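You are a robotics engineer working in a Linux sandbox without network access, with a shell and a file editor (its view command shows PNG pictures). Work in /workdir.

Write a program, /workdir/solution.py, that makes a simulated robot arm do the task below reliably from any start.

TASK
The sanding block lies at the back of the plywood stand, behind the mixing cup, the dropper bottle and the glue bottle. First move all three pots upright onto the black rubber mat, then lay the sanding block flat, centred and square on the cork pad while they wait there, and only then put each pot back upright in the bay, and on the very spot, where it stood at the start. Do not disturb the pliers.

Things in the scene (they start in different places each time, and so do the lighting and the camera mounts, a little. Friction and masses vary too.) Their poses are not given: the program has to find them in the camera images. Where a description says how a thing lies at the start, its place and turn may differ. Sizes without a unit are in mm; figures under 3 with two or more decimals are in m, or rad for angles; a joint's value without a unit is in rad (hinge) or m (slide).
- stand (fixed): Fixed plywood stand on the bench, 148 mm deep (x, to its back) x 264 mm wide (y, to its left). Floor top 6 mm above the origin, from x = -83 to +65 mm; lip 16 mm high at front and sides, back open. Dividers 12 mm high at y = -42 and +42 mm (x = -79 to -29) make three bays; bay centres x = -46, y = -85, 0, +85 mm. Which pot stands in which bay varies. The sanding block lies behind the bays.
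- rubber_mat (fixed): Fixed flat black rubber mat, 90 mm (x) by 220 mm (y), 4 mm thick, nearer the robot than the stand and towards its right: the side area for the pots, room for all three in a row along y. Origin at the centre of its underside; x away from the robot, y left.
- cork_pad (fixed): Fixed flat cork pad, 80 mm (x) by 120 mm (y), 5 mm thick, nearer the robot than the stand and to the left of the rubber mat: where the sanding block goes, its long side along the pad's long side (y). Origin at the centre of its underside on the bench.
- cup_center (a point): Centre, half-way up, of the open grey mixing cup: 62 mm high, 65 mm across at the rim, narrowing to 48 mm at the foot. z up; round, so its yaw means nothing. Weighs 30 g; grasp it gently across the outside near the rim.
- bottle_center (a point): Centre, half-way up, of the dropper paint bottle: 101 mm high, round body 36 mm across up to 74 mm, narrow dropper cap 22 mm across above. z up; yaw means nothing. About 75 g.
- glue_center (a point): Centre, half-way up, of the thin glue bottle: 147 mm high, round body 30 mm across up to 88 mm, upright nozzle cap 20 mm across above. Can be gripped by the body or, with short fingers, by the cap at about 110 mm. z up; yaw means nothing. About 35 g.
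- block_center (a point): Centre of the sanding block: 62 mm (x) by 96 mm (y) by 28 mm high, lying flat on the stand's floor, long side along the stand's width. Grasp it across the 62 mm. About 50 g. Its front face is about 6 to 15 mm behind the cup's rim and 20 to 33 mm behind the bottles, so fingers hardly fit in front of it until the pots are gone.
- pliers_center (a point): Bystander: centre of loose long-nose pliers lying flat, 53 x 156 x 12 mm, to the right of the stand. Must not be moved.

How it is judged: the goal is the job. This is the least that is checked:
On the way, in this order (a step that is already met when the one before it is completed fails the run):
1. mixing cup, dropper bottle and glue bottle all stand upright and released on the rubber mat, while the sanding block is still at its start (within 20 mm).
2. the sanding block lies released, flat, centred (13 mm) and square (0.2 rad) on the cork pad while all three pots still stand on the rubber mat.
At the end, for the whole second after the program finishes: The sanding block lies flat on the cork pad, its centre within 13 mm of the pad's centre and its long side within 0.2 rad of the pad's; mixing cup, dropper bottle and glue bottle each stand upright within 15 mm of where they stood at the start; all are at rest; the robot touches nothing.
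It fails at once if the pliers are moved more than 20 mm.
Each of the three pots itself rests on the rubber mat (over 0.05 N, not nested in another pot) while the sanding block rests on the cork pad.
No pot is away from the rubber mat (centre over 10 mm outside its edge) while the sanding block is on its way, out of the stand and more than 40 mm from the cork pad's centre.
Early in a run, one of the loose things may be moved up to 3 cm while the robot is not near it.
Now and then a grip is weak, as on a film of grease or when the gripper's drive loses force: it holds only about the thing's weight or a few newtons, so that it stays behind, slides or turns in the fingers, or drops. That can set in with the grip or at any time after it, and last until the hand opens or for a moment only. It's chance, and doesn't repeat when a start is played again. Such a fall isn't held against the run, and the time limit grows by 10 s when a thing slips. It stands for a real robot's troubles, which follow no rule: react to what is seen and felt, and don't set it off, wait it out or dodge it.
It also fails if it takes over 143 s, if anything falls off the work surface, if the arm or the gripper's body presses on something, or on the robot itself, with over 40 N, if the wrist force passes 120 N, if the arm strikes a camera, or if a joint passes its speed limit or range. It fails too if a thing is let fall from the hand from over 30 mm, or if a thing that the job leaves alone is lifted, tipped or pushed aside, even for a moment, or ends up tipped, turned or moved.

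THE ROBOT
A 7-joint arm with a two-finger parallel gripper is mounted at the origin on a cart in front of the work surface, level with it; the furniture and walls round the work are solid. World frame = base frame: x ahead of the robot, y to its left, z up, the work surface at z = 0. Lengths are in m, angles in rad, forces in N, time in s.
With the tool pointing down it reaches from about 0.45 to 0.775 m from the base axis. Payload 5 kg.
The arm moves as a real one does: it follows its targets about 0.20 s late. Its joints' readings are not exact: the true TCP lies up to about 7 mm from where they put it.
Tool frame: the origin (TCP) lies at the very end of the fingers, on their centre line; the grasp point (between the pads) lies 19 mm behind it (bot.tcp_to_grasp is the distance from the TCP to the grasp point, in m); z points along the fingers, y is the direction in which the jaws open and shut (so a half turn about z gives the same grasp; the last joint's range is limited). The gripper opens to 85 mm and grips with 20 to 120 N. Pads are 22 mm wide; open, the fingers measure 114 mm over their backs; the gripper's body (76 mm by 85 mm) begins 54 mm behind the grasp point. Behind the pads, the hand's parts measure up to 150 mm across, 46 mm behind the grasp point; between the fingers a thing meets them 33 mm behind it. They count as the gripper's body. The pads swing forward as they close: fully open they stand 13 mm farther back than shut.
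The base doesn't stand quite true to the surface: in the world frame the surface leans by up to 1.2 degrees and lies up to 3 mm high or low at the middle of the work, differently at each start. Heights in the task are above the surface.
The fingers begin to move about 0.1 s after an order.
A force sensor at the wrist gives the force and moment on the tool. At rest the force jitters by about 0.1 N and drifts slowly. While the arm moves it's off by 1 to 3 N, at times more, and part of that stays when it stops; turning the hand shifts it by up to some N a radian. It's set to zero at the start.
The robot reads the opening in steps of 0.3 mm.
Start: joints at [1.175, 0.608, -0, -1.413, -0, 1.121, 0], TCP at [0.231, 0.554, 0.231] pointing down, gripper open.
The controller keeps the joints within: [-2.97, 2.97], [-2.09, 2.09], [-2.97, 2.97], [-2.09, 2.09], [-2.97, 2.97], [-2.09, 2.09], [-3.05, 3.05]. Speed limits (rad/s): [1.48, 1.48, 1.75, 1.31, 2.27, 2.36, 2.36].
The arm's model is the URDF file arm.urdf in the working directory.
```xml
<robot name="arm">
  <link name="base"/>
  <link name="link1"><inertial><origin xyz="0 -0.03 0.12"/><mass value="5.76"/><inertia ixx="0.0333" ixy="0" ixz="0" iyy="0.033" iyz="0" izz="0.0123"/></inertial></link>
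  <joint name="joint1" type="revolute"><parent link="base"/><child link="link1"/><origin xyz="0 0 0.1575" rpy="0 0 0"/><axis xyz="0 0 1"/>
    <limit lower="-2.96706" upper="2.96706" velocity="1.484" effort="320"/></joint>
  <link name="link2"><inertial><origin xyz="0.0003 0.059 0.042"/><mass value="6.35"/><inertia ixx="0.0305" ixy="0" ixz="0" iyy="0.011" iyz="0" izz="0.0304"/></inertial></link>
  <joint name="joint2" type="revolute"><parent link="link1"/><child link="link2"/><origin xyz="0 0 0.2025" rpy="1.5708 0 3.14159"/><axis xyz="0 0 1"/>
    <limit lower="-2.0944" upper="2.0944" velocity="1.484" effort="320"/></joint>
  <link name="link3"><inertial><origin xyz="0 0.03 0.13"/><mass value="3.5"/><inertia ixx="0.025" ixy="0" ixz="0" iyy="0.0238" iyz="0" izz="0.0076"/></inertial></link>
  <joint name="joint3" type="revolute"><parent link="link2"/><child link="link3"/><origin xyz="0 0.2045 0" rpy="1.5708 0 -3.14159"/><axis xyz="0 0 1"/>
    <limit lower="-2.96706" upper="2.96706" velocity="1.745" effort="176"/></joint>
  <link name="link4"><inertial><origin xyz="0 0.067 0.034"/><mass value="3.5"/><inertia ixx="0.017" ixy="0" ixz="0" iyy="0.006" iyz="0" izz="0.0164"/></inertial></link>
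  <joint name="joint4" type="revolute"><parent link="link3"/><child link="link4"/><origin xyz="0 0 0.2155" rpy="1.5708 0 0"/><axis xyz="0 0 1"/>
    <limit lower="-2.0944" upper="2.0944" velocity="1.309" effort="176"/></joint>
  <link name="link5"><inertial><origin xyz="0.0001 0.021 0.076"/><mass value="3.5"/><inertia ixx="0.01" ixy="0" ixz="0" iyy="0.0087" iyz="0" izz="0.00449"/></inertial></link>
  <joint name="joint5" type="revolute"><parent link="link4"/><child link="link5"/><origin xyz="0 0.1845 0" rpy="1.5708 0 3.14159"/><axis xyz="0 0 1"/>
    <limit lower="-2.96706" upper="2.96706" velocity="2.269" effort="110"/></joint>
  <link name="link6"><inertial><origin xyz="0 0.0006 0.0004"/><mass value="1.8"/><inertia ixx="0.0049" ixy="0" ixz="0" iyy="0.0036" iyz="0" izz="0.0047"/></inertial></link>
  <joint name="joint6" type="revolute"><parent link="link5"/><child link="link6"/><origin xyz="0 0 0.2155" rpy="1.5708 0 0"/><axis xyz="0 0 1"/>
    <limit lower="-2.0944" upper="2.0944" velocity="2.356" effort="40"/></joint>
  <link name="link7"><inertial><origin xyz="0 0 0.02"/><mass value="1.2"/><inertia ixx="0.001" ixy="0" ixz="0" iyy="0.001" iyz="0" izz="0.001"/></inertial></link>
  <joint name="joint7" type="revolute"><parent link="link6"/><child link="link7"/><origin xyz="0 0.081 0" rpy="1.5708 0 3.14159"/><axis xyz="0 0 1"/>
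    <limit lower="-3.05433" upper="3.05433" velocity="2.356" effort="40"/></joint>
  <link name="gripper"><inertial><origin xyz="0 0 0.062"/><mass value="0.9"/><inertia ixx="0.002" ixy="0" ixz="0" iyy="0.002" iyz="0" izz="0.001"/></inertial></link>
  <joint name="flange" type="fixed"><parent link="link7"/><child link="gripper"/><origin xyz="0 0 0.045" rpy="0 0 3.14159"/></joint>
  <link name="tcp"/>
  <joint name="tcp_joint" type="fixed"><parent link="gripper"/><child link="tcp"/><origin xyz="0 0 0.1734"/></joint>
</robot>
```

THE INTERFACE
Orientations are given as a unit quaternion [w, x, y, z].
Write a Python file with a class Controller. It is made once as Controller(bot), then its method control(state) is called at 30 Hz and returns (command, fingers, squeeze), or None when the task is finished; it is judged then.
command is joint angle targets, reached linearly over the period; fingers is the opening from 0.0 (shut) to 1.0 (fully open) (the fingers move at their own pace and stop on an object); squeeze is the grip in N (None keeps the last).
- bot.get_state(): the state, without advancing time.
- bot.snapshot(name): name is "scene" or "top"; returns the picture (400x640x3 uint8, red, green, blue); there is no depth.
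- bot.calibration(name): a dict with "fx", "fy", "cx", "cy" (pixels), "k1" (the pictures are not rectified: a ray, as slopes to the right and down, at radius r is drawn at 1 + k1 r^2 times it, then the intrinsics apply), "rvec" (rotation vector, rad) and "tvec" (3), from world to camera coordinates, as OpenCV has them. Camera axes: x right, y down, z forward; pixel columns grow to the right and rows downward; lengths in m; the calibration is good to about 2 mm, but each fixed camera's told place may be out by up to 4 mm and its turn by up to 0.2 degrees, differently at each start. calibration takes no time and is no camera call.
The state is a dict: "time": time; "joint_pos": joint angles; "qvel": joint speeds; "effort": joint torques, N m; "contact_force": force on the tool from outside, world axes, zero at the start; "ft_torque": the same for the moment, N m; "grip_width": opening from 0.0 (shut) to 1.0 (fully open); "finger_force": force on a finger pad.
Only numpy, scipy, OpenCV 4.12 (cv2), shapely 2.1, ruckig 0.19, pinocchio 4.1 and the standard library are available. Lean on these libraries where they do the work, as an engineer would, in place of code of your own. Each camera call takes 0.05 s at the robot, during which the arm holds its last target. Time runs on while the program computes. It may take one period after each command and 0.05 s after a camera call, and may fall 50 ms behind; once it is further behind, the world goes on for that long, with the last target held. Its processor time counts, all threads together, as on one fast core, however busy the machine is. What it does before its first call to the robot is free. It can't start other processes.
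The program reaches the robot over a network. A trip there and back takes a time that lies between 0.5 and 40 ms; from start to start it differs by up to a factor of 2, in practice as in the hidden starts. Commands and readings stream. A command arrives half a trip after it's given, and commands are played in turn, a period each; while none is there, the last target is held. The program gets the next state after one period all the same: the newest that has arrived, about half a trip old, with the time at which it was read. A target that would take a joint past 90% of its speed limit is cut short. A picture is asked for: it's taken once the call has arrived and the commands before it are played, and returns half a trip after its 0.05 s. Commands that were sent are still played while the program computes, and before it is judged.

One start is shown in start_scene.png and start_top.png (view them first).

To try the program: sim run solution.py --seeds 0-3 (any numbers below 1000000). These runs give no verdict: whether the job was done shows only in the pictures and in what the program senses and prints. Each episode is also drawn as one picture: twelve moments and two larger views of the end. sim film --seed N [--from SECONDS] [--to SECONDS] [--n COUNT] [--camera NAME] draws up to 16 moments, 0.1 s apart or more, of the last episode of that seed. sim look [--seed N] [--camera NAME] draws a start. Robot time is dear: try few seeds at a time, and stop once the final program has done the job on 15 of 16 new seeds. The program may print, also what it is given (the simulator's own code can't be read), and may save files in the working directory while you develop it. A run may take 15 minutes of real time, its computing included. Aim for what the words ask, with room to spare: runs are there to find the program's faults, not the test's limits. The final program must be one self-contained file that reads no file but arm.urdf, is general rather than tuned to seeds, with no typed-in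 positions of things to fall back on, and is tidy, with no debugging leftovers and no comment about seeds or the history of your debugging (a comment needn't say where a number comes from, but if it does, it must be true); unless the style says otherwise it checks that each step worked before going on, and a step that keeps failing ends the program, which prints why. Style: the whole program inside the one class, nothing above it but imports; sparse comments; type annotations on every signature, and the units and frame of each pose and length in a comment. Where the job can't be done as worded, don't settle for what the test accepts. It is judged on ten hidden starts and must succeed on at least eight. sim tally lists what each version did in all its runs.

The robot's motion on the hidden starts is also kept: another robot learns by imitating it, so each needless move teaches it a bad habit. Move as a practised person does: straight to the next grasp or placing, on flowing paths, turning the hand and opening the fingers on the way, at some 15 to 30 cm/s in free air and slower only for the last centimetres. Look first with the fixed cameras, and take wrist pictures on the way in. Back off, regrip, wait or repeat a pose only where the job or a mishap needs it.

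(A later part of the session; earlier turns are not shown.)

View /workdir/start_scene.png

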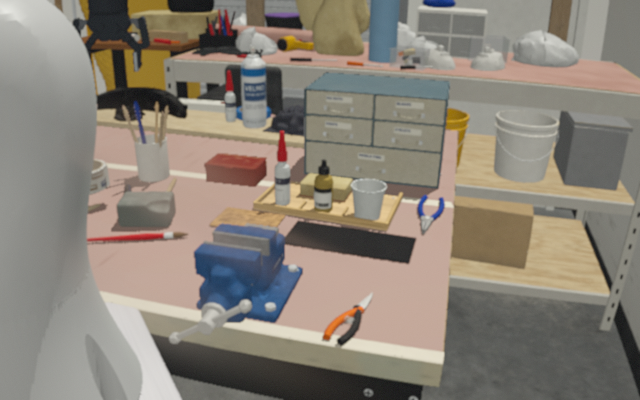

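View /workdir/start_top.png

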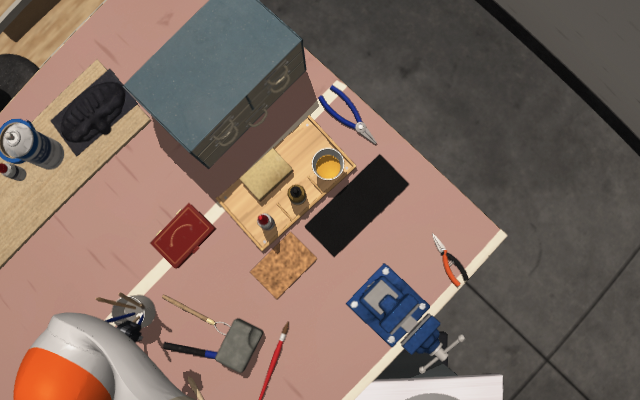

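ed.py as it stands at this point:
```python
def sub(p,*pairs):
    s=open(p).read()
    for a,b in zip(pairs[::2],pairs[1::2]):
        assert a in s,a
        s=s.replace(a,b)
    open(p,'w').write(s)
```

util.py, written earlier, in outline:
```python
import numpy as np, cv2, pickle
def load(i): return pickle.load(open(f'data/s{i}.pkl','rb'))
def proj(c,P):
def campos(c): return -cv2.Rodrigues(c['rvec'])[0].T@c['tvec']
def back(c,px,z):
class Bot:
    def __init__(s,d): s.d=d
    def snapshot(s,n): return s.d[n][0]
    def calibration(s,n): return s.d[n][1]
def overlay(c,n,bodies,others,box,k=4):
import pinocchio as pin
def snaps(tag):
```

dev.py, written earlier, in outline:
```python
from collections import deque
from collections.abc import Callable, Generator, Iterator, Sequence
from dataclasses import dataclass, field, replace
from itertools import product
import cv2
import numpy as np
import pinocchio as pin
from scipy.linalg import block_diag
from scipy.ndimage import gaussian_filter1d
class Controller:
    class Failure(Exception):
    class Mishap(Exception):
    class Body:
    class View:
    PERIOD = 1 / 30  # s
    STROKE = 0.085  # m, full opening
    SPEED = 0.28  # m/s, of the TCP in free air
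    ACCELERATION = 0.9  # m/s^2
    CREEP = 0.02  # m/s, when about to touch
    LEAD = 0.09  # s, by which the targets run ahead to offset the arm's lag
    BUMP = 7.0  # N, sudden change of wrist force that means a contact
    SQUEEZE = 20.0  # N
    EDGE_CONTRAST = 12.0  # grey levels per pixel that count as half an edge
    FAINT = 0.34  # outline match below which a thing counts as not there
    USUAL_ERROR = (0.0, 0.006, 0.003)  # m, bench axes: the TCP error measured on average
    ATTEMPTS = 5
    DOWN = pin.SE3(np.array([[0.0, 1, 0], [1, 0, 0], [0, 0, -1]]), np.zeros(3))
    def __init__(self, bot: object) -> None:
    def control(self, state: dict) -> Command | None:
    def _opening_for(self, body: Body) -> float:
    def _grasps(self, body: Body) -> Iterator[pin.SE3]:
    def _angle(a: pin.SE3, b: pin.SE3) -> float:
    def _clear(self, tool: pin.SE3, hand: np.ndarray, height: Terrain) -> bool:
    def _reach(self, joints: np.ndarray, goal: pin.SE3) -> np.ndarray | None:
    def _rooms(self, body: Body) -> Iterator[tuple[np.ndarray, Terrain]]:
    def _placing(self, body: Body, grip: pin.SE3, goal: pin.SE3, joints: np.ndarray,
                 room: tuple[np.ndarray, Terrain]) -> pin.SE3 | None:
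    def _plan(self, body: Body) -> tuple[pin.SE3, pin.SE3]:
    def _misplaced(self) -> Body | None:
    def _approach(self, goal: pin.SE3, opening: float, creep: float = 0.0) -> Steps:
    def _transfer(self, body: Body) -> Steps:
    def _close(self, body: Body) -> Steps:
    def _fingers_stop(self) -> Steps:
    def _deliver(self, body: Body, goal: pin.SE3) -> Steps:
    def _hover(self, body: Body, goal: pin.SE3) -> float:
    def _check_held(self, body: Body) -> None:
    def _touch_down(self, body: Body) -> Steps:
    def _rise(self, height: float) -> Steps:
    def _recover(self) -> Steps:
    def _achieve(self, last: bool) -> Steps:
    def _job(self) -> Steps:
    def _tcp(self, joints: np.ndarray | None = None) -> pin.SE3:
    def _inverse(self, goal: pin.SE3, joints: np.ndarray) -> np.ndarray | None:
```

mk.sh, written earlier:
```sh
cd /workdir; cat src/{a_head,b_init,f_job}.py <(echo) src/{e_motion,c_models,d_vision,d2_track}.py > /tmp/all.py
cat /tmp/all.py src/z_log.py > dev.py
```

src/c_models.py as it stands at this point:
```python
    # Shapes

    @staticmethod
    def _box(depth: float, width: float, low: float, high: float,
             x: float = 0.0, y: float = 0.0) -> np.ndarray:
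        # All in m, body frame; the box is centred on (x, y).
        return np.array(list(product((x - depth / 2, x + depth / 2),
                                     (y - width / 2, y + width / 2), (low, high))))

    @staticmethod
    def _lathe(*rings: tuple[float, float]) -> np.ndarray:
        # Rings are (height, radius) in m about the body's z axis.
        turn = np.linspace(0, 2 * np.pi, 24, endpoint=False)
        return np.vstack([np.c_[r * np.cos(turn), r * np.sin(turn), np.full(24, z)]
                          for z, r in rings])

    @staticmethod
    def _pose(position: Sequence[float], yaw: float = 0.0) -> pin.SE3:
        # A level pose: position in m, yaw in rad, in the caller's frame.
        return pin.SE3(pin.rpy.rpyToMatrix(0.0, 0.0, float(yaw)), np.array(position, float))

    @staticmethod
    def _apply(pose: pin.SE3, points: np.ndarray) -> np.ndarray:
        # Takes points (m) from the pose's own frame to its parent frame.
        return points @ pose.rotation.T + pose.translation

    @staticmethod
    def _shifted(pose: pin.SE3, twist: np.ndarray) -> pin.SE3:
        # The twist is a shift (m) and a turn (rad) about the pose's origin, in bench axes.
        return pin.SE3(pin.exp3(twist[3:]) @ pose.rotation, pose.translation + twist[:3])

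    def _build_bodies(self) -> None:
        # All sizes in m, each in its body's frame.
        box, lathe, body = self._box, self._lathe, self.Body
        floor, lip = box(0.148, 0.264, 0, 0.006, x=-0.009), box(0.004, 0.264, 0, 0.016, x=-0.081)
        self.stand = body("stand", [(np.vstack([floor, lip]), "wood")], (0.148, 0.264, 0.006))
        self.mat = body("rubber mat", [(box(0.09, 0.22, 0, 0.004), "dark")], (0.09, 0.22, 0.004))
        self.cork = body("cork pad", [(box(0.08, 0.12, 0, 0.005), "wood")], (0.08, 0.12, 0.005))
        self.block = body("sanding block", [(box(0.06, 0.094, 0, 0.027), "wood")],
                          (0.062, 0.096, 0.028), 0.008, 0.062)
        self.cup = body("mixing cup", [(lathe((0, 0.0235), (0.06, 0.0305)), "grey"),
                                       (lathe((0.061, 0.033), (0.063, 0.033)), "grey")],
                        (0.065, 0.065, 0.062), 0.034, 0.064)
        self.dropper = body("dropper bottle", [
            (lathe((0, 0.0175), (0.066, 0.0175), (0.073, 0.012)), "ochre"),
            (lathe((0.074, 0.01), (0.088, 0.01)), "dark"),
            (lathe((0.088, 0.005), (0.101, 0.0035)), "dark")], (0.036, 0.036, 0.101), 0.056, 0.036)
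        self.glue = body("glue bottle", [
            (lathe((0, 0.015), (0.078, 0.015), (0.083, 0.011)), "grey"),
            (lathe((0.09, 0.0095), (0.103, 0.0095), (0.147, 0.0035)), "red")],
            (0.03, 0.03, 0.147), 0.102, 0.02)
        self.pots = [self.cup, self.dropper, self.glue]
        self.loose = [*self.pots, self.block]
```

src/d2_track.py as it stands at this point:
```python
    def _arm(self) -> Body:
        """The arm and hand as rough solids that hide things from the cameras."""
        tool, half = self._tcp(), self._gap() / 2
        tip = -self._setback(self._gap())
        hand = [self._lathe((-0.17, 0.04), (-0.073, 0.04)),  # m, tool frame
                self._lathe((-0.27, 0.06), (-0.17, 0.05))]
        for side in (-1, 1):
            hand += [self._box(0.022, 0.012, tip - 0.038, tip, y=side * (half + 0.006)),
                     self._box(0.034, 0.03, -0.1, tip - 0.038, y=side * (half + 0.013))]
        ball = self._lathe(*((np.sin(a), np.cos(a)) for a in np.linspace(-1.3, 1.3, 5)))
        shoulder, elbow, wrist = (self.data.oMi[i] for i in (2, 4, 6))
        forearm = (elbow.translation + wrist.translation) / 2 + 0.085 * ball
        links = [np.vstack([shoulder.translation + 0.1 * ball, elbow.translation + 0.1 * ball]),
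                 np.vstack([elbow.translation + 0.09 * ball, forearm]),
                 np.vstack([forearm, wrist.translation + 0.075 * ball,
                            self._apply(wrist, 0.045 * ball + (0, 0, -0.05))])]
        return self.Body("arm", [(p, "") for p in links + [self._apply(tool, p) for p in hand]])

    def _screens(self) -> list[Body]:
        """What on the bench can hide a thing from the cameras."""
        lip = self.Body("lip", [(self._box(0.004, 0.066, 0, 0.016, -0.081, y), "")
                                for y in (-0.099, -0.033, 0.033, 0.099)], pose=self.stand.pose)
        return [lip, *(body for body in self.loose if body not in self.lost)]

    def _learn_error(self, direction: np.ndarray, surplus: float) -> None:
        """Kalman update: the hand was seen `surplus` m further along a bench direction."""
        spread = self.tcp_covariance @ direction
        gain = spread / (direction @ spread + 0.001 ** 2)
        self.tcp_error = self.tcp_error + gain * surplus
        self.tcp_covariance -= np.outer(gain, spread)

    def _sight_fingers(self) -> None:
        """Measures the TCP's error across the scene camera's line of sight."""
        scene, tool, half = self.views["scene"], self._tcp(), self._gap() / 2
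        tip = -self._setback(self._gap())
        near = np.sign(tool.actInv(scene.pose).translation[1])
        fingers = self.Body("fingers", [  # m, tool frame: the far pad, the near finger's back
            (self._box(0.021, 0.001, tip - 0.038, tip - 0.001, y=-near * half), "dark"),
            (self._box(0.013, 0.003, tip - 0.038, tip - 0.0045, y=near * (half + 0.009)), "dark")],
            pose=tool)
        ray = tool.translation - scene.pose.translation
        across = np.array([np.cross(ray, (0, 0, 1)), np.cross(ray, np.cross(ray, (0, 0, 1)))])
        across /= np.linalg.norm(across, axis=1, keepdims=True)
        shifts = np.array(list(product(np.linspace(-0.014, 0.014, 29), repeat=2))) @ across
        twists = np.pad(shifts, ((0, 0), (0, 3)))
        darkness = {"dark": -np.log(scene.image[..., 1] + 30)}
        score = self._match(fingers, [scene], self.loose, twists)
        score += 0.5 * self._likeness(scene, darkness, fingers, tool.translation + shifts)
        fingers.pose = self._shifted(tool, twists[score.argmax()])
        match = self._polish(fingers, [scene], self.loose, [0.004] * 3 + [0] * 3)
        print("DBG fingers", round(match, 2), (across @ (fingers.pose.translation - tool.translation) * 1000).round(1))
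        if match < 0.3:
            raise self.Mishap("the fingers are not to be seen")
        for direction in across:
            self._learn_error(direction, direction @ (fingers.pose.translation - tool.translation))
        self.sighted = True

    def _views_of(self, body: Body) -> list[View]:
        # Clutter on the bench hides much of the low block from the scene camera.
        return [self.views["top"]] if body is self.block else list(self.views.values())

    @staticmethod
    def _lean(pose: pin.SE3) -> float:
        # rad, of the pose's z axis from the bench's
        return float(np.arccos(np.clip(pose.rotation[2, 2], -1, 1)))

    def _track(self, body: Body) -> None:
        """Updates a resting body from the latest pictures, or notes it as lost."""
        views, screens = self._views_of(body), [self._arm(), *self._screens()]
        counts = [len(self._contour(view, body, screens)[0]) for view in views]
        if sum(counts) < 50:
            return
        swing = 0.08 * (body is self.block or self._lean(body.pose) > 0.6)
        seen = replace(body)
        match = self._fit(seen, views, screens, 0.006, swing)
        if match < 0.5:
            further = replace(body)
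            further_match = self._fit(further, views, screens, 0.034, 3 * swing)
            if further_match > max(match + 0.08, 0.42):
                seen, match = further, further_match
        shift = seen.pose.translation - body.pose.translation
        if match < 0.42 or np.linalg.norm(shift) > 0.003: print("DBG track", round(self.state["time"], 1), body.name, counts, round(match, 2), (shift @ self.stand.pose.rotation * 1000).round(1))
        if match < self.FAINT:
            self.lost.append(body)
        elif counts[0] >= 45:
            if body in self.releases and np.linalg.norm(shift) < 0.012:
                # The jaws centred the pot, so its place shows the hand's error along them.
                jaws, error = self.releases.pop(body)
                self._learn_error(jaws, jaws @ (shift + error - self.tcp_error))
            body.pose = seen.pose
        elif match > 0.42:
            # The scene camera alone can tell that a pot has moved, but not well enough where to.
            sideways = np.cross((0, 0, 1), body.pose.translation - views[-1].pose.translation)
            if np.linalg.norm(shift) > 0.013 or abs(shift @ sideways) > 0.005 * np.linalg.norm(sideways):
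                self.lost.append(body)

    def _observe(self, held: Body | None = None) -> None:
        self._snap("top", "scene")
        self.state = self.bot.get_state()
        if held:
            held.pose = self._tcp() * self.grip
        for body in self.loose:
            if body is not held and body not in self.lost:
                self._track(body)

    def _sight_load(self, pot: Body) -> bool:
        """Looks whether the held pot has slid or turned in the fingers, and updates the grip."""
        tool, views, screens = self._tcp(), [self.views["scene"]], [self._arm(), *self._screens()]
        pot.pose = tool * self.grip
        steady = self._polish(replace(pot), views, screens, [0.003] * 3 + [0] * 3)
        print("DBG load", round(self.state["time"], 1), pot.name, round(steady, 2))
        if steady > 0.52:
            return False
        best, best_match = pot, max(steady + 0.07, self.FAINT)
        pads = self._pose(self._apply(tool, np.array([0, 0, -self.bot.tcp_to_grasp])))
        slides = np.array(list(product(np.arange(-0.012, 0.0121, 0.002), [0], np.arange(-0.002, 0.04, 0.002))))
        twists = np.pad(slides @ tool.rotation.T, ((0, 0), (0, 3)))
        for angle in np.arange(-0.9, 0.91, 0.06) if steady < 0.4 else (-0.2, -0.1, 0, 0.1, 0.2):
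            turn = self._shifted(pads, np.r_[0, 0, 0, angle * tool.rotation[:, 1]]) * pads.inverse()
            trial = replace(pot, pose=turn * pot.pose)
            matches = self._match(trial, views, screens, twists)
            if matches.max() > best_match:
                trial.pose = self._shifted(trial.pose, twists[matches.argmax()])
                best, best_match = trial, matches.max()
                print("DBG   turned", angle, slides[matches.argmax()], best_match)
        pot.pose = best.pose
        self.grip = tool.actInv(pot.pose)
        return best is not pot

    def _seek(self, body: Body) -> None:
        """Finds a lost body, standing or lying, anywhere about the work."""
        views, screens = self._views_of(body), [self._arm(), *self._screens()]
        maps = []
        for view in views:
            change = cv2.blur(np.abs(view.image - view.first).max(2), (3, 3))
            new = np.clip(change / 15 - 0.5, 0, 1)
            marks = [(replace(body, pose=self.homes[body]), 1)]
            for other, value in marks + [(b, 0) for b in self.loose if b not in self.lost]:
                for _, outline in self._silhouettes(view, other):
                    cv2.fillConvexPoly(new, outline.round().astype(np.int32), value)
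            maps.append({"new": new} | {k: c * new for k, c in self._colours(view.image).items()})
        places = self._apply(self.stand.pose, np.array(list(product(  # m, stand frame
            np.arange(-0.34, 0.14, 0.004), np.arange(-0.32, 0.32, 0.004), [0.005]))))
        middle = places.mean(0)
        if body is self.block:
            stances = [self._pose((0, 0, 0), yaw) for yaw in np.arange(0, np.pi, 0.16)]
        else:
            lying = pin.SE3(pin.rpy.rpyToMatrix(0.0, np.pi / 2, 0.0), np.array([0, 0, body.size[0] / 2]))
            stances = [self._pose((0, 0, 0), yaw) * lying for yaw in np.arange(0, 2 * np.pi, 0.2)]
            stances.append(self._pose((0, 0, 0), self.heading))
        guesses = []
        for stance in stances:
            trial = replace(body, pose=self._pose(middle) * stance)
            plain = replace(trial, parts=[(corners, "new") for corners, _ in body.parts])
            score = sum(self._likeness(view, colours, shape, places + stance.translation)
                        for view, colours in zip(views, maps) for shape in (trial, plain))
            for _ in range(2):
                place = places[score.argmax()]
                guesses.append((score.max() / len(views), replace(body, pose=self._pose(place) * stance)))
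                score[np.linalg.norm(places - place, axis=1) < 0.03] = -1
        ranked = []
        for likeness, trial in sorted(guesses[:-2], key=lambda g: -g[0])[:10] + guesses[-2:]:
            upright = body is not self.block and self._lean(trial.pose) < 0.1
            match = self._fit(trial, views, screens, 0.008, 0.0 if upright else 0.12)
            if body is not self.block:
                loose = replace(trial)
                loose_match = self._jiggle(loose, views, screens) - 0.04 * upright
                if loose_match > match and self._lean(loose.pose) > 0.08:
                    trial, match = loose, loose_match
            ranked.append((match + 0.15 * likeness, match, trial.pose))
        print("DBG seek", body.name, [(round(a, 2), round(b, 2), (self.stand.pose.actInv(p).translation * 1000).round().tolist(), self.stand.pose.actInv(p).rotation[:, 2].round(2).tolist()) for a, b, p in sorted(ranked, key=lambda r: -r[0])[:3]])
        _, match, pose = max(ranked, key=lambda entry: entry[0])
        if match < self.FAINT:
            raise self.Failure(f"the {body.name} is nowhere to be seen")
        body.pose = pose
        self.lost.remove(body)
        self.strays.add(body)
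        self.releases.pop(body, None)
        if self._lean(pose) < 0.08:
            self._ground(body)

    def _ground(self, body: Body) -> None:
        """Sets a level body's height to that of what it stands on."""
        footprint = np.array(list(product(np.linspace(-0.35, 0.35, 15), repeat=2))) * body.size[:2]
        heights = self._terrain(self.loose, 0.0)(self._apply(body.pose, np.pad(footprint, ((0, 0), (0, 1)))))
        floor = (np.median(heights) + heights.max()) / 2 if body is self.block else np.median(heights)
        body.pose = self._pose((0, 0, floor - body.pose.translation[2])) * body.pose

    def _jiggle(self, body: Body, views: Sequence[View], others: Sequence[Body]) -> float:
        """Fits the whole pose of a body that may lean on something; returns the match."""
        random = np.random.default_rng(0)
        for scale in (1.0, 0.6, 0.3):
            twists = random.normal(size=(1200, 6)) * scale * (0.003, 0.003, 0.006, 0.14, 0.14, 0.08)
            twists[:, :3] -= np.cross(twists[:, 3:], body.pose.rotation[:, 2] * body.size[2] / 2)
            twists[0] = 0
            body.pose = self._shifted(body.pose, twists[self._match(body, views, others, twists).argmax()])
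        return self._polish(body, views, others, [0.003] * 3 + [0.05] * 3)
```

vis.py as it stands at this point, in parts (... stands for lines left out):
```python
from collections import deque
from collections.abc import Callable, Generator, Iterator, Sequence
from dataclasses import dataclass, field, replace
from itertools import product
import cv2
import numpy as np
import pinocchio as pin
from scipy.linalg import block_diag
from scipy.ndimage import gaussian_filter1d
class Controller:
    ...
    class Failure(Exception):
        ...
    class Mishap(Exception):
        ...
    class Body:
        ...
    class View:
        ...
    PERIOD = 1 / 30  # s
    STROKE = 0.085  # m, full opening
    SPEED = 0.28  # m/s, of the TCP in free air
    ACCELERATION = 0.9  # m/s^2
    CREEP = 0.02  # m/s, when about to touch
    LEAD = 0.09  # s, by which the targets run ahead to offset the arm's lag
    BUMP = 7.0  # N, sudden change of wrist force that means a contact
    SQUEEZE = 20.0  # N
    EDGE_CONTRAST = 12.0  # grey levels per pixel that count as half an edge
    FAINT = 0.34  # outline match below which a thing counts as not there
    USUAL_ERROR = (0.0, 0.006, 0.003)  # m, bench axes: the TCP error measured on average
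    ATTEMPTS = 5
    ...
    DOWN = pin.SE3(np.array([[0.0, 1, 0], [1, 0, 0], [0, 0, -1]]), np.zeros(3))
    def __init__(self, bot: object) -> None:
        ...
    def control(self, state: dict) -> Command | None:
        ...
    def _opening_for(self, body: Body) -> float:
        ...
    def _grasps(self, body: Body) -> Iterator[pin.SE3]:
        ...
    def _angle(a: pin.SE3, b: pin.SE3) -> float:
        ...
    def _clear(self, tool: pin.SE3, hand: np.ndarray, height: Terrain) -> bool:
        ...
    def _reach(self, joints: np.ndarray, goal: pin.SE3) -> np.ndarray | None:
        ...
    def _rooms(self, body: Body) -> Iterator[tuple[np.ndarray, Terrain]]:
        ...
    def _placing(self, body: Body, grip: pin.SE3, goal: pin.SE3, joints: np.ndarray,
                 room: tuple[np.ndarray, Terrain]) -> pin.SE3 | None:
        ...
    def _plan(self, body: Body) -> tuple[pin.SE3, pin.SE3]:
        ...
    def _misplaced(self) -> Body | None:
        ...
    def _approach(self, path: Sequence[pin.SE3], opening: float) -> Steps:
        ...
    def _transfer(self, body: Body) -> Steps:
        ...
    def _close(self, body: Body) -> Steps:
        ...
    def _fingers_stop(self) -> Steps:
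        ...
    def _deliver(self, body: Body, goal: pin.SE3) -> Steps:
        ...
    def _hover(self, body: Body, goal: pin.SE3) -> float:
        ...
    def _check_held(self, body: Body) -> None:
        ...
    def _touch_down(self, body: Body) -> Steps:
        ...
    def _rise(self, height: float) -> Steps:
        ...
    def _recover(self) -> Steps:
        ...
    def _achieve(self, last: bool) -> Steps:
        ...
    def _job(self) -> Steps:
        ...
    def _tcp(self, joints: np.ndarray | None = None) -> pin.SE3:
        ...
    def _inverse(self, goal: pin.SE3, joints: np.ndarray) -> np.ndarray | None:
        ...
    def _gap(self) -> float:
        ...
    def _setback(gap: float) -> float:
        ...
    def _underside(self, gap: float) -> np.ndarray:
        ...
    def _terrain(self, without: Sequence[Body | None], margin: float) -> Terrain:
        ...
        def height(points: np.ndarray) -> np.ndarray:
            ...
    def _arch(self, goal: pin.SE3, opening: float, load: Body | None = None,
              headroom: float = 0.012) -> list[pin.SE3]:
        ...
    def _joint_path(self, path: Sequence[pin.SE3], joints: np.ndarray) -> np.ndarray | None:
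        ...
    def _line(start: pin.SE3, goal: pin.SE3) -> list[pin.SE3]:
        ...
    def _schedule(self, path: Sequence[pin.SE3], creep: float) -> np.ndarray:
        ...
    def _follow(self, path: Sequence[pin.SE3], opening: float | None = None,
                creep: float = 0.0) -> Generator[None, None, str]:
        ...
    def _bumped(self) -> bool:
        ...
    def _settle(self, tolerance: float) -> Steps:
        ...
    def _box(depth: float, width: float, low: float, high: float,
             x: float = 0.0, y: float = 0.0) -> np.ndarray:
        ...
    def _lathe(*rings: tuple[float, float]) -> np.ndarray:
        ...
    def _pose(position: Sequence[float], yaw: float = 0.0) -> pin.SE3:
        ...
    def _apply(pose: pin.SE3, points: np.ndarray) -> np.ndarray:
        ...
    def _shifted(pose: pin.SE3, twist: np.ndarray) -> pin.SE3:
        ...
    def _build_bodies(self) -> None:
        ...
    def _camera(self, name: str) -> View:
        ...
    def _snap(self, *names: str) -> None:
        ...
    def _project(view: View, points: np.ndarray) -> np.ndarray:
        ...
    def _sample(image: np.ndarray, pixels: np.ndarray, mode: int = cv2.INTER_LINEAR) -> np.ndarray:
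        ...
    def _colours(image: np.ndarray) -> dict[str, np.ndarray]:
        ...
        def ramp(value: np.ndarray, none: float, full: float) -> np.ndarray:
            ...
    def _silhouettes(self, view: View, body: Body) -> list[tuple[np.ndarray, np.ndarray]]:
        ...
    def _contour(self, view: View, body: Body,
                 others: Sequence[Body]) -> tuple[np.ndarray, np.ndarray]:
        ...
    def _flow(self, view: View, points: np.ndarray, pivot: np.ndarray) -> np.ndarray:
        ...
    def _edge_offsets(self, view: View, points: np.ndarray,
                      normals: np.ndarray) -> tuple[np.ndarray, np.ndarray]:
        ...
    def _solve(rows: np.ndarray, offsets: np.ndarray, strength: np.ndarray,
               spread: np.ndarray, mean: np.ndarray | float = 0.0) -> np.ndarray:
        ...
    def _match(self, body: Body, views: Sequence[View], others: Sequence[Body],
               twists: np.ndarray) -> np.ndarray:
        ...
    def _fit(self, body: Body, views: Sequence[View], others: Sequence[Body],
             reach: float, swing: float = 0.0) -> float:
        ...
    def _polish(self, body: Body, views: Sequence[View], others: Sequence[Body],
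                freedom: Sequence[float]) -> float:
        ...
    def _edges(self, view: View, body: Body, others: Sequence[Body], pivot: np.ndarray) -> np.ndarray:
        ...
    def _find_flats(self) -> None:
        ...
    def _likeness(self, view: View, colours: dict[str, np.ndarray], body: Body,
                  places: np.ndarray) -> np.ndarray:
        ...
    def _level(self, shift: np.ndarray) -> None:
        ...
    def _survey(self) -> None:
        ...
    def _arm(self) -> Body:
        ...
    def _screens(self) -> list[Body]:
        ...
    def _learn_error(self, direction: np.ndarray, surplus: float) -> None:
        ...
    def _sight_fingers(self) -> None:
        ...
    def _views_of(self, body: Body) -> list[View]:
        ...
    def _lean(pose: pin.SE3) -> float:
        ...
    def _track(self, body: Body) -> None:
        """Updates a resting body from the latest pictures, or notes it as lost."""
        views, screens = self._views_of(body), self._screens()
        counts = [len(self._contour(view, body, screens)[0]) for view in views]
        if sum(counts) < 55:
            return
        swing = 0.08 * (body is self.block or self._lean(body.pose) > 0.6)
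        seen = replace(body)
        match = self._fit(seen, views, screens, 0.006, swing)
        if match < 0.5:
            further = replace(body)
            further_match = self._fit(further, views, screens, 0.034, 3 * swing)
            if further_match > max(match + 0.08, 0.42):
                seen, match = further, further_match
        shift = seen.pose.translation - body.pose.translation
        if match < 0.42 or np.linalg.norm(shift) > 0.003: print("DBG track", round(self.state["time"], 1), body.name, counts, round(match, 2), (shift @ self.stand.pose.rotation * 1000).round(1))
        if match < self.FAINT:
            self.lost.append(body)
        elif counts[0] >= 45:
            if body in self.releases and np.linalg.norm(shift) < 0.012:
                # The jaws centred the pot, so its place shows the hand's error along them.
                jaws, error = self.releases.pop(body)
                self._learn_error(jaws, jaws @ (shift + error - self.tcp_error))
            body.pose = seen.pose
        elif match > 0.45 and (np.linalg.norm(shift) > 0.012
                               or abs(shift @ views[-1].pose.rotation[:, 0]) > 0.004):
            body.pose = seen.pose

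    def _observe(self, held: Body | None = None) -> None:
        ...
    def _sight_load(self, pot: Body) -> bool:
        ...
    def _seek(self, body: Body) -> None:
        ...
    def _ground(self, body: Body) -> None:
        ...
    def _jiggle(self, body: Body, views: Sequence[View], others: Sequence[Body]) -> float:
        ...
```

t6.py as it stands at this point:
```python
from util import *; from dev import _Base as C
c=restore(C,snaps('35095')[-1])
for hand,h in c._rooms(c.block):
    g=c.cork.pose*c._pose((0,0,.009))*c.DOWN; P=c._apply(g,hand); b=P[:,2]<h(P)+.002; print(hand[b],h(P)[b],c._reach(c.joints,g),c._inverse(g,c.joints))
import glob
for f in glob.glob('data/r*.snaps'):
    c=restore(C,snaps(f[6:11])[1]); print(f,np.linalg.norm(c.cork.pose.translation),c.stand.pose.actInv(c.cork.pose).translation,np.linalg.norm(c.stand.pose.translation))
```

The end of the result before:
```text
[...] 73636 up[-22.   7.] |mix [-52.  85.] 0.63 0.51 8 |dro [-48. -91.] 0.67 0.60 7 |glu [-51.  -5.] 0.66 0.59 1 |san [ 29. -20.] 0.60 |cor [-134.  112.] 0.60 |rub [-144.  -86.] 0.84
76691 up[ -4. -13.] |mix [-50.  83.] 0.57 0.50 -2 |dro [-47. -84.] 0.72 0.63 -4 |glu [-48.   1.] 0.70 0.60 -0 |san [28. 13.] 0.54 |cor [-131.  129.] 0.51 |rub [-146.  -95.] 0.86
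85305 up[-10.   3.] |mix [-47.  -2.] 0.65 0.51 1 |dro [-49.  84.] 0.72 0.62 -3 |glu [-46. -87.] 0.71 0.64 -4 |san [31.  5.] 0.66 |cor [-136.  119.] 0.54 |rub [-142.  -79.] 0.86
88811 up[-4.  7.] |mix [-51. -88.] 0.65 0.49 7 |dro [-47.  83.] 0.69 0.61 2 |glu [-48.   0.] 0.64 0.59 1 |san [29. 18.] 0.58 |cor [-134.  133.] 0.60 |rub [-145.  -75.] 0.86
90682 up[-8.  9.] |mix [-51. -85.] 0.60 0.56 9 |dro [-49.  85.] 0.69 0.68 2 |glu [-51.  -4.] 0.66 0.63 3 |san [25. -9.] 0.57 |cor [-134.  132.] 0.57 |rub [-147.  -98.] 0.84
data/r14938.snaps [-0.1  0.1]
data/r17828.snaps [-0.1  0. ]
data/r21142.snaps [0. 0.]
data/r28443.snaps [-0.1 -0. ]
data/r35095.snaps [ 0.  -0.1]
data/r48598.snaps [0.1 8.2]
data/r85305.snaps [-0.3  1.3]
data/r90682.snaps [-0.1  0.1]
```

```bash
cd /workdir; python3 - <<'E'
from ed import sub
sub('src/c_models.py','lathe((0.061, 0.033), (0.063, 0.033))','lathe((0.061, 0.0322), (0.064, 0.0322))')
sub('src/d2_track.py','''        elif match > 0.42:
''','''        elif match > max(0.42, self._match(body, views, screens, np.zeros((1, 6)))[0] + 0.12):
''','np.linalg.norm(shift) > 0.013 or','np.linalg.norm(shift) > 0.012 or')
E
bash mk.sh; cat > t9.py <<'E'
from util import *; from dev import _Base as C; import glob,io,contextlib
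from dataclasses import replace
for f in sorted(glob.glob('data/r*.snaps')):
    S=snaps(f[6:11]); s=S[0]
    c=C(Bot({k:(s['img'][k],s['cam'][k][0]) for k in s['cam']})); c._survey()
    o=f[6:11]+' cup top %.2f'%c._match(c.cup,[c.views['top']],c.loose,np.zeros((1,6)))[0]
    for s in S[1:3]:
        c.bot.d={k:(s['img'][k],0) for k in s['img']}; c._snap('top','scene'); c.state=s['state']; c.tcp_error=S[-1]['err']
        for b in c.pots:
            q=replace(b); V=[c.views['scene']]; sc=[c._arm(),*c._screens()]; m=c._fit(q,V,sc,.006)
            o+=' |%s %.2f %.2f %2.0f'%(b.name[0],c._match(b,V,sc,np.zeros((1,6)))[0],m,np.linalg.norm(q.pose.translation-b.pose.translation)*1000)
    print(o)
E
OMP_NUM_THREADS=1 python3 t9.py
cat > short.sh <<'E'
grep -vE "DBG load|deliver arrived False|drawn|DBG closed|printed:" | sed 's/DBG //; s/(forces smoothed.*limit)//' | awk '/^ *touch/{printf "%s;", $3"/"$4"/"$5; next}{print}'
E
```

```text
08198 cup top 0.68
14938 cup top 0.69 |m 0.40 0.45  9 |d 0.59 0.57  3 |g 0.59 0.60  7 |m 0.40 0.45  9 |d 0.47 0.46  5 |g 0.59 0.59  7
17828 cup top 0.64 |m 0.45 0.46  2 |d 0.61 0.60  1 |g 0.56 0.54  3 |m 0.45 0.44  3 |d 0.61 0.61  1 |g 0.55 0.53  3
21142 cup top 0.69 |m 0.51 0.51  3 |d 0.59 0.59  6 |g 0.61 0.61  1 |m 0.51 0.51  2 |d 0.59 0.59  5 |g 0.52 0.52  2
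28443 cup top 0.67 |m 0.47 0.49  2 |d 0.57 0.58  2 |g 0.57 0.58  4 |m 0.47 0.50  2 |d 0.59 0.59  1 |g 0.48 0.49  5
35095 cup top 0.68 |m 0.50 0.51  3 |d 0.56 0.58  6 |g 0.60 0.59  0 |m 0.50 0.51  3 |d 0.56 0.58  5 |g 0.52 0.51  1
39243 cup top 0.70
48598 cup top 0.70 |m 0.44 0.45  1 |d 0.53 0.54  3 |g 0.54 0.55  3 |m 0.44 0.45  1 |d 0.56 0.56  2 |g 0.44 0.46  4
50754 cup top 0.62 |m 0.49 0.53  4 |d 0.62 0.61  2 |g 0.65 0.66  1
53657 cup top 0.64
53875 cup top 0.68
54374 cup top 0.67 |m 0.54 0.54  2 |d 0.56 0.58  1 |g 0.62 0.61  0
64303 cup top 0.66
73636 cup top 0.65
76691 cup top 0.62 |m 0.45 0.51  8 |d 0.62 0.62  4 |g 0.61 0.61  0
85305 cup top 0.70 |m 0.48 0.48  1 |d 0.64 0.66  9 |g 0.63 0.63  1 |m 0.50 0.50  1 |d 0.64 0.66  9 |g 0.53 0.52  1
88811 cup top 0.67
90682 cup top 0.64 |m 0.48 0.47  1 |d 0.69 0.69  1 |g 0.61 0.59  5 |m 0.47 0.47  3 |d 0.70 0.69  1 |g 0.61 0.59  5
```

```bash
cd /workdir; sim run dev.py --seeds 8,11,12,13,15,17,18,19 | bash short.sh
```

```text
seed 8: ran (32.68 s, 1.02 s of it while the program computed)
  peaks : {'wrist_N': 41.71, 'joint_speed': 0.64}
    tag 35095
    track 3.0 sanding block [75] 0.58 [1.1 3.4 0. ]
    fingers 0.46 [-0.1 -1.5]
3.7/2.7/10.4;    track 10.0 sanding block [101] 0.59 [-1.4 -3.5  0. ]
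2.1/3.0/9.7;1.9/3.4/6.8;    track 16.0 mixing cup [0, 102] 0.61 [-3.1 -1.2 -0. ]
5.6/4.1/22.1;0.5/7.5/2.9;1.9/7.2/5.6;    track 29.7 dropper bottle [21, 86] 0.63 [-5.4 -1.3 -0. ]
2.3/7.1/9.7;    track 31.2 dropper bottle [17, 86] 0.63 [-5.5 -1.4 -0. ]
    end [2.6 4.  4.9] [('san', [-1.7, 1.7]), ('mix', [0.1, 1.4]), ('dro', [-1.1, 0.6]), ('glu', [-0.1, -0.1])]
    Done: the block is on the cork pad and the pots are back in their places
seed 11: ran (33.32 s, 1.06 s of it while the program computed)
  peaks : {'wrist_N': 39.76, 'joint_speed': 0.62}
    tag 54374
    fingers 0.52 [-3.7 -1.1]
3.3/3.1/8.2;    track 8.3 dropper bottle [57, 116] 0.67 [-4.1 -1.3 -0. ]
    track 8.3 glue bottle [11, 113] 0.62 [-3.7 -1.6  0. ]
1.9/3.6/3.4;3.0/2.9/9.1;6.1/3.5/17.8;2.3/6.9/2.5;0.9/7.2/3.3;1.9/7.1/8.3;    end [-2.   6.7  5.6] [('san', [-1.4, -0.8]), ('glu', [-2.1, 0.9]), ('mix', [-0.6, 1.1]), ('dro', [-0.2, -0.1])]
    Done: the block is on the cork pad and the pots are back in their places
seed 12: stopped at 17.21 s: the arm or the gripper's body pressed on something with over 40 N (gripper body on drawer_cabinet_drawer2_c5) (17.21 s, 0.56 s of it while the program computed)
  peaks : {'wrist_N': 66.5, 'joint_speed': 0.66}
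    tag 76691
    fingers 0.5 [-1.1 -0.3]
    track 4.0 sanding block [75] 0.54 [0.4 3.2 0. ]
    track 5.7 sanding block [100] 0.56 [-0.2 -3.3  0. ]
2.6/3.8/8.2;    track 8.1 mixing cup [10, 67] 0.5 [-6.3 -2.9 -0. ]
2.3/3.9/6.9;1.6/4.5/4.2;    bump 15.725 [-22.62134259 -22.48614945   4.94883669]
    Looking again: the hand touched something
    bump 16.2583 [-12.44960499  -6.86035988  -7.96584849]
    bump 17.1833 [ 5.78764753  4.35930781 -3.23247475]
    Looking again: the hand touched something
seed 13: ran (32.99 s, 1.23 s of it while the program computed)
  peaks : {'wrist_N': 44.25, 'joint_speed': 0.62}
    tag 50754
    track 3.0 sanding block [56] 0.5 [-1.6  3.3  0. ]
    fingers 0.51 [-0.8 -1.8]
    track 5.9 mixing cup [68, 73] 0.6 [3.  0.6 0. ]
    track 5.9 sanding block [96] 0.53 [-0.3 -3.2  0. ]
3.5/3.0/5.0;1.9/3.4/2.7;2.8/3.1/4.1;3.5/6.1/25.0;    track 20.4 mixing cup [0, 104] 0.62 [-3.2 -0.7 -0. ]
1.9/7.2/4.5;0.9/7.4/3.6;    track 28.3 mixing cup [68, 72] 0.6 [3.7 1.9 0. ]
2.3/7.0/9.1;    end [5.4 5.4 4.3] [('san', [-0.3, 3.1]), ('dro', [-0.3, 1.3]), ('mix', [3.6, 1.8]), ('glu', [-0.1, -0.0])]
    Done: the block is on the cork pad and the pots are back in their places
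seed 15: ran (33.65 s, 1.16 s of it while the program computed)
  peaks : {'wrist_N': 36.63, 'joint_speed': 0.63}
    tag 90682
    fingers 0.52 [-0.5 -3.3]
    track 4.0 sanding block [74] 0.48 [10.6  0.5  0. ]
    track 5.7 sanding block [102] 0.56 [-6.7  0.6  0. ]
3.7/2.7/6.6;    track 8.2 glue bottle [0, 80] 0.47 [5.7 1.7 0. ]
    track 10.1 sanding block [102] 0.58 [-3.9 -3.9  0. ]
2.8/2.4/11.5;2.6/2.5/8.8;6.3/3.2/15.2;1.9/7.7/8.7;2.1/7.7/4.5;0.7/8.2/2.5;    end [3.3 5.  6.3] [('san', [-1.4, 1.4]), ('dro', [-0.2, 0.9]), ('glu', [-1.2, 0.9]), ('mix', [-0.1, -0.1])]
    Done: the block is on the cork pad and the pots are back in their places
seed 17: ran (33.66 s, 1.15 s of it while the program computed)
  peaks : {'wrist_N': 19.89, 'joint_speed': 0.65}
    tag 14938
    track 3.1 dropper bottle [0, 86] 0.57 [ 3.   0.5 -0. ]
    track 3.1 sanding block [87] 0.56 [0.3 3.3 0. ]
    fingers 0.49 [-2.8 -2.1]
    track 5.8 sanding block [102] 0.56 [-2.3 -3.4  0. ]
4.4/2.0/9.8;    track 8.4 glue bottle [0, 77] 0.52 [5.7 1.5 0. ]
2.6/1.9/8.7;2.1/2.3/5.5;    track 16.6 mixing cup [0, 102] 0.66 [-2.9 -2.2  0. ]
5.8/3.8/2.5;0.7/8.6/2.8;2.1/8.2/6.6;1.9/8.2/5.7;    end [3.1 6.7 5.1] [('san', [-1.7, 0.4]), ('mix', [-0.7, 1.9]), ('glu', [-1.2, 1.5]), ('dro', [-0.2, -0.1])]
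    Done: the block is on the cork pad and the pots are back in their places
seed 18: ran (33.15 s, 1.15 s of it while the program computed)
  peaks : {'wrist_N': 34.89, 'joint_speed': 0.65}
    tag 59581
    track 3.1 sanding block [67] 0.62 [-0.2  3.3  0. ]
    fingers 0.48 [0.5 1. ]
2.8/3.6/3.2;    track 8.0 dropper bottle [0, 83] 0.61 [-5.6 -2.4 -0. ]
    track 8.0 glue bottle [0, 77] 0.45 [2.9 0.7 0. ]
    track 9.8 sanding block [100] 0.65 [ 0.  -3.2  0. ]
3.0/3.0/6.5;2.8/3.2/12.7;5.8/3.6/15.1;1.9/7.0/4.2;    track 26.5 dropper bottle [0, 80] 0.6 [-4.8 -2.2 -0. ]
2.3/6.9/7.1;0.7/7.3/2.8;    end [5.8 4.4 1.5] [('san', [0.5, 1.9]), ('dro', [-0.8, 0.9]), ('glu', [-0.3, 0.8]), ('mix', [-0.1, -0.1])]
    Done: the block is on the cork pad and the pots are back in their places
seed 19: ran (33.09 s, 1.12 s of it while the program computed)
  peaks : {'wrist_N': 39.96, 'joint_speed': 0.63}
    tag 69278
    track 3.1 mixing cup [0, 58] 0.46 [-3.4 -1.3 -0. ]
    track 3.1 sanding block [92] 0.51 [-4.1 -0.1  0. ]
    fingers 0.54 [-2.3 -1.1]
    track 5.6 sanding block [100] 0.55 [ 3.9 -0.9  0. ]
3.5/3.0/9.9;    track 9.8 mixing cup [0, 104] 0.59 [-0.6 -3.  -0. ]
3.0/2.4/11.6;2.8/2.6/8.2;5.8/3.7/17.8;2.1/7.5/9.7;2.3/7.4/3.6;0.9/7.8/2.5;    end [4.4 6.8 3.7] [('san', [0.2, -1.6]), ('dro', [-0.2, 1.4]), ('glu', [0.6, 1.5]), ('mix', [-0.1, -0.0])]
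    Done: the block is on the cork pad and the pots are back in their places
8 run
```

```bash
cd /workdir; cat > t10.py <<'E'
from util import *; from dev import _Base as C; import glob
R=[]; B=C._pose((0,0,0),np.pi/4)
for f in sorted(glob.glob('data/r*.snaps')):
    S=snaps(f[6:11]); s=S[0]
    c=C(Bot({k:(s['img'][k],s['cam'][k][0]) for k in s['cam']})); c._survey()
    print(f[6:11],B.actInv(c.block.pose).translation,round(c.heading-np.pi/4,2))
    if f[6:11] in('76691','88811','85305','35095'):
        xs=np.arange(.85,.55,-.0006);ys=np.arange(-.0,-.45,-.0006)
        P=c._apply(B,np.stack(np.broadcast_arrays(xs[:,None],ys[None],0.),-1));o=cv2.remap(s['img']['top'],c._project(c.views['top'],P).astype('f'),None,cv2.INTER_CUBIC)[...,::-1].copy()
        for k in range(6): o[int(k*83.33),::4]=255
        for k in range(9): o[::4,int(k*83.33)]=255
        R.append(o)
cv2.imwrite('pics/A.png',np.vstack([np.hstack(R[:2]),np.hstack(R[2:])]))
L=np.load('data/r76691.npy')
for r in L[(L[:,0]>15.3)&(L[:,0]<16)]: print('%.2f'%r[0],(r[4:7]@B.rotation*1000).round(1),(r[7:10]@B.rotation).round(2),(r[10:12]*1000).round(1),r[13:]@B.rotation)
S=snaps('76691'); cv2.imwrite('pics/B.png',cv2.resize(S[0]['img']['scene'][60:260,230:480,::-1],None,fx=5,fy=5,interpolation=cv2.INTER_CUBIC))
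E
OMP_NUM_THREADS=1 python3 t10.py; sim film --seed 12 --from 15.4 --to 16 --n 4 --camera scene
```

View /workdir/pics/A.png

View /workdir/pics/B.png

```text
08198 [ 0.6402 -0.1856  0.006 ] 0.07
14938 [ 0.6089 -0.2198  0.006 ] -0.02
17828 [ 0.6086 -0.2043  0.006 ] -0.06
21142 [ 0.6247 -0.1807  0.006 ] -0.02
28443 [ 0.6148 -0.1839  0.006 ] -0.04
35095 [ 0.6003 -0.17    0.006 ] 0.04
39243 [ 0.6293 -0.1905  0.006 ] -0.07
48598 [ 0.6407 -0.2149  0.006 ] 0.05
50754 [ 0.6143 -0.2086  0.006 ] -0.04
53657 [ 0.6071 -0.2167  0.006 ] -0.02
53875 [ 0.5897 -0.2299  0.006 ] -0.07
54374 [ 0.5911 -0.1738  0.006 ] -0.08
59581 [ 0.6443 -0.1942  0.006 ] -0.07
64303 [ 0.6109 -0.179   0.006 ] 0.01
69278 [ 0.611  -0.1586  0.006 ] -0.07
73636 [ 0.6312 -0.2056  0.006 ] -0.02
76691 [ 0.6651 -0.177   0.006 ] -0.05
85305 [ 0.6475 -0.1893  0.006 ] 0.03
88811 [ 0.6487 -0.1781  0.006 ] -0.08
90682 [ 0.6121 -0.2145  0.006 ] -0.09
15.32 [ 578.4 -194.9   71.2] [ 0.08 -0.63  0.11] [85.1 85. ] [ 0.0368 -0.0105  0.0225]
15.36 [ 587.1 -193.3   69. ] [-0.15 -0.71  0.27] [85.1 85. ] [ 0.0426 -0.0138  0.0221]
15.39 [ 595.7 -191.7   66.5] [ 0.49 -0.75  0.3 ] [85.1 85. ] [ 0.0449 -0.0114  0.022 ]
15.43 [ 604.2 -190.1   63.8] [ 0.83 -0.2  -0.82] [85.1 85. ] [ 0.0464 -0.0215  0.0341]
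15.46 [ 612.5 -188.5   60.7] [ 0.39 -0.33  0.35] [85.1 85. ] [ 0.0433 -0.0224  0.0198]
15.49 [ 620.6 -187.    57.3] [0.86 0.62 0.38] [85.1 85. ] [ 0.0481 -0.0314  0.0226]
15.53 [ 628.4 -185.5   53.7] [ 1.26 -0.79  0.82] [85.1 85. ] [ 0.0526 -0.0719  0.0263]
15.56 [ 635.6 -184.1   49.6] [ 1.43 -0.19  0.12] [85.1 85. ] [ 0.0491 -0.0752  0.0227]
15.59 [ 642.  -182.8   45.4] [ 2.22 -0.11  0.09] [85.1 85. ] [ 0.0453 -0.096   0.0143]
15.62 [ 647.3 -181.7   40.9] [ 1.49 -0.11  0.46] [85.1 85. ] [ 0.0623 -0.1093  0.0189]
15.66 [ 651.7 -180.7   36.6] [ 1.02 -0.51  0.9 ] [85.1 85. ] [ 0.0633 -0.0965  0.0189]
15.69 [ 655.  -179.9   32.5] [ 1.18 -0.16 -0.31] [85.1 85. ] [ 0.0564 -0.0893  0.0166]
15.72 [ 657.  -179.3   28.6] [-30.46  -0.09   5.07] [84.9 85. ] [0.1139 4.2752 0.1302]
15.76 [ 657.6 -178.9   24.9] [-39.11   0.48   4.82] [84.9 85. ] [0.1335 5.1847 0.1665]
15.79 [ 658.2 -178.6   21.9] [-40.04  -1.71  -1.68] [84.9 85. ] [-0.1499  5.6076  0.0518]
15.82 [ 658.2 -178.3   20.4] [-25.16   4.63 -14.  ] [84.9 85. ] [0.703  4.2631 0.4465]
15.86 [ 658.1 -178.    21.2] [-22.43   6.73 -10.54] [84.9 85. ] [0.9642 3.6761 0.5585]
15.89 [ 657.7 -177.9   23.2] [-21.11   6.73  -8.44] [84.9 85. ] [1.0122 3.477  0.5999]
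15.93 [ 657.3 -178.1   26.1] [-20.83   6.56  -8.39] [84.9 85. ] [1.0367 3.5774 0.6079]
15.96 [ 656.8 -178.2   29.6] [-22.15   5.69  -6.6 ] [84.9 85. ] [0.9548 3.6249 0.5361]
15.99 [ 656.3 -178.3   33.7] [-24.81   6.87  -6.21] [84.9 85. ] [1.1312 4.1935 0.6285]
picture: /workdir/pics/part_0_12.png
```

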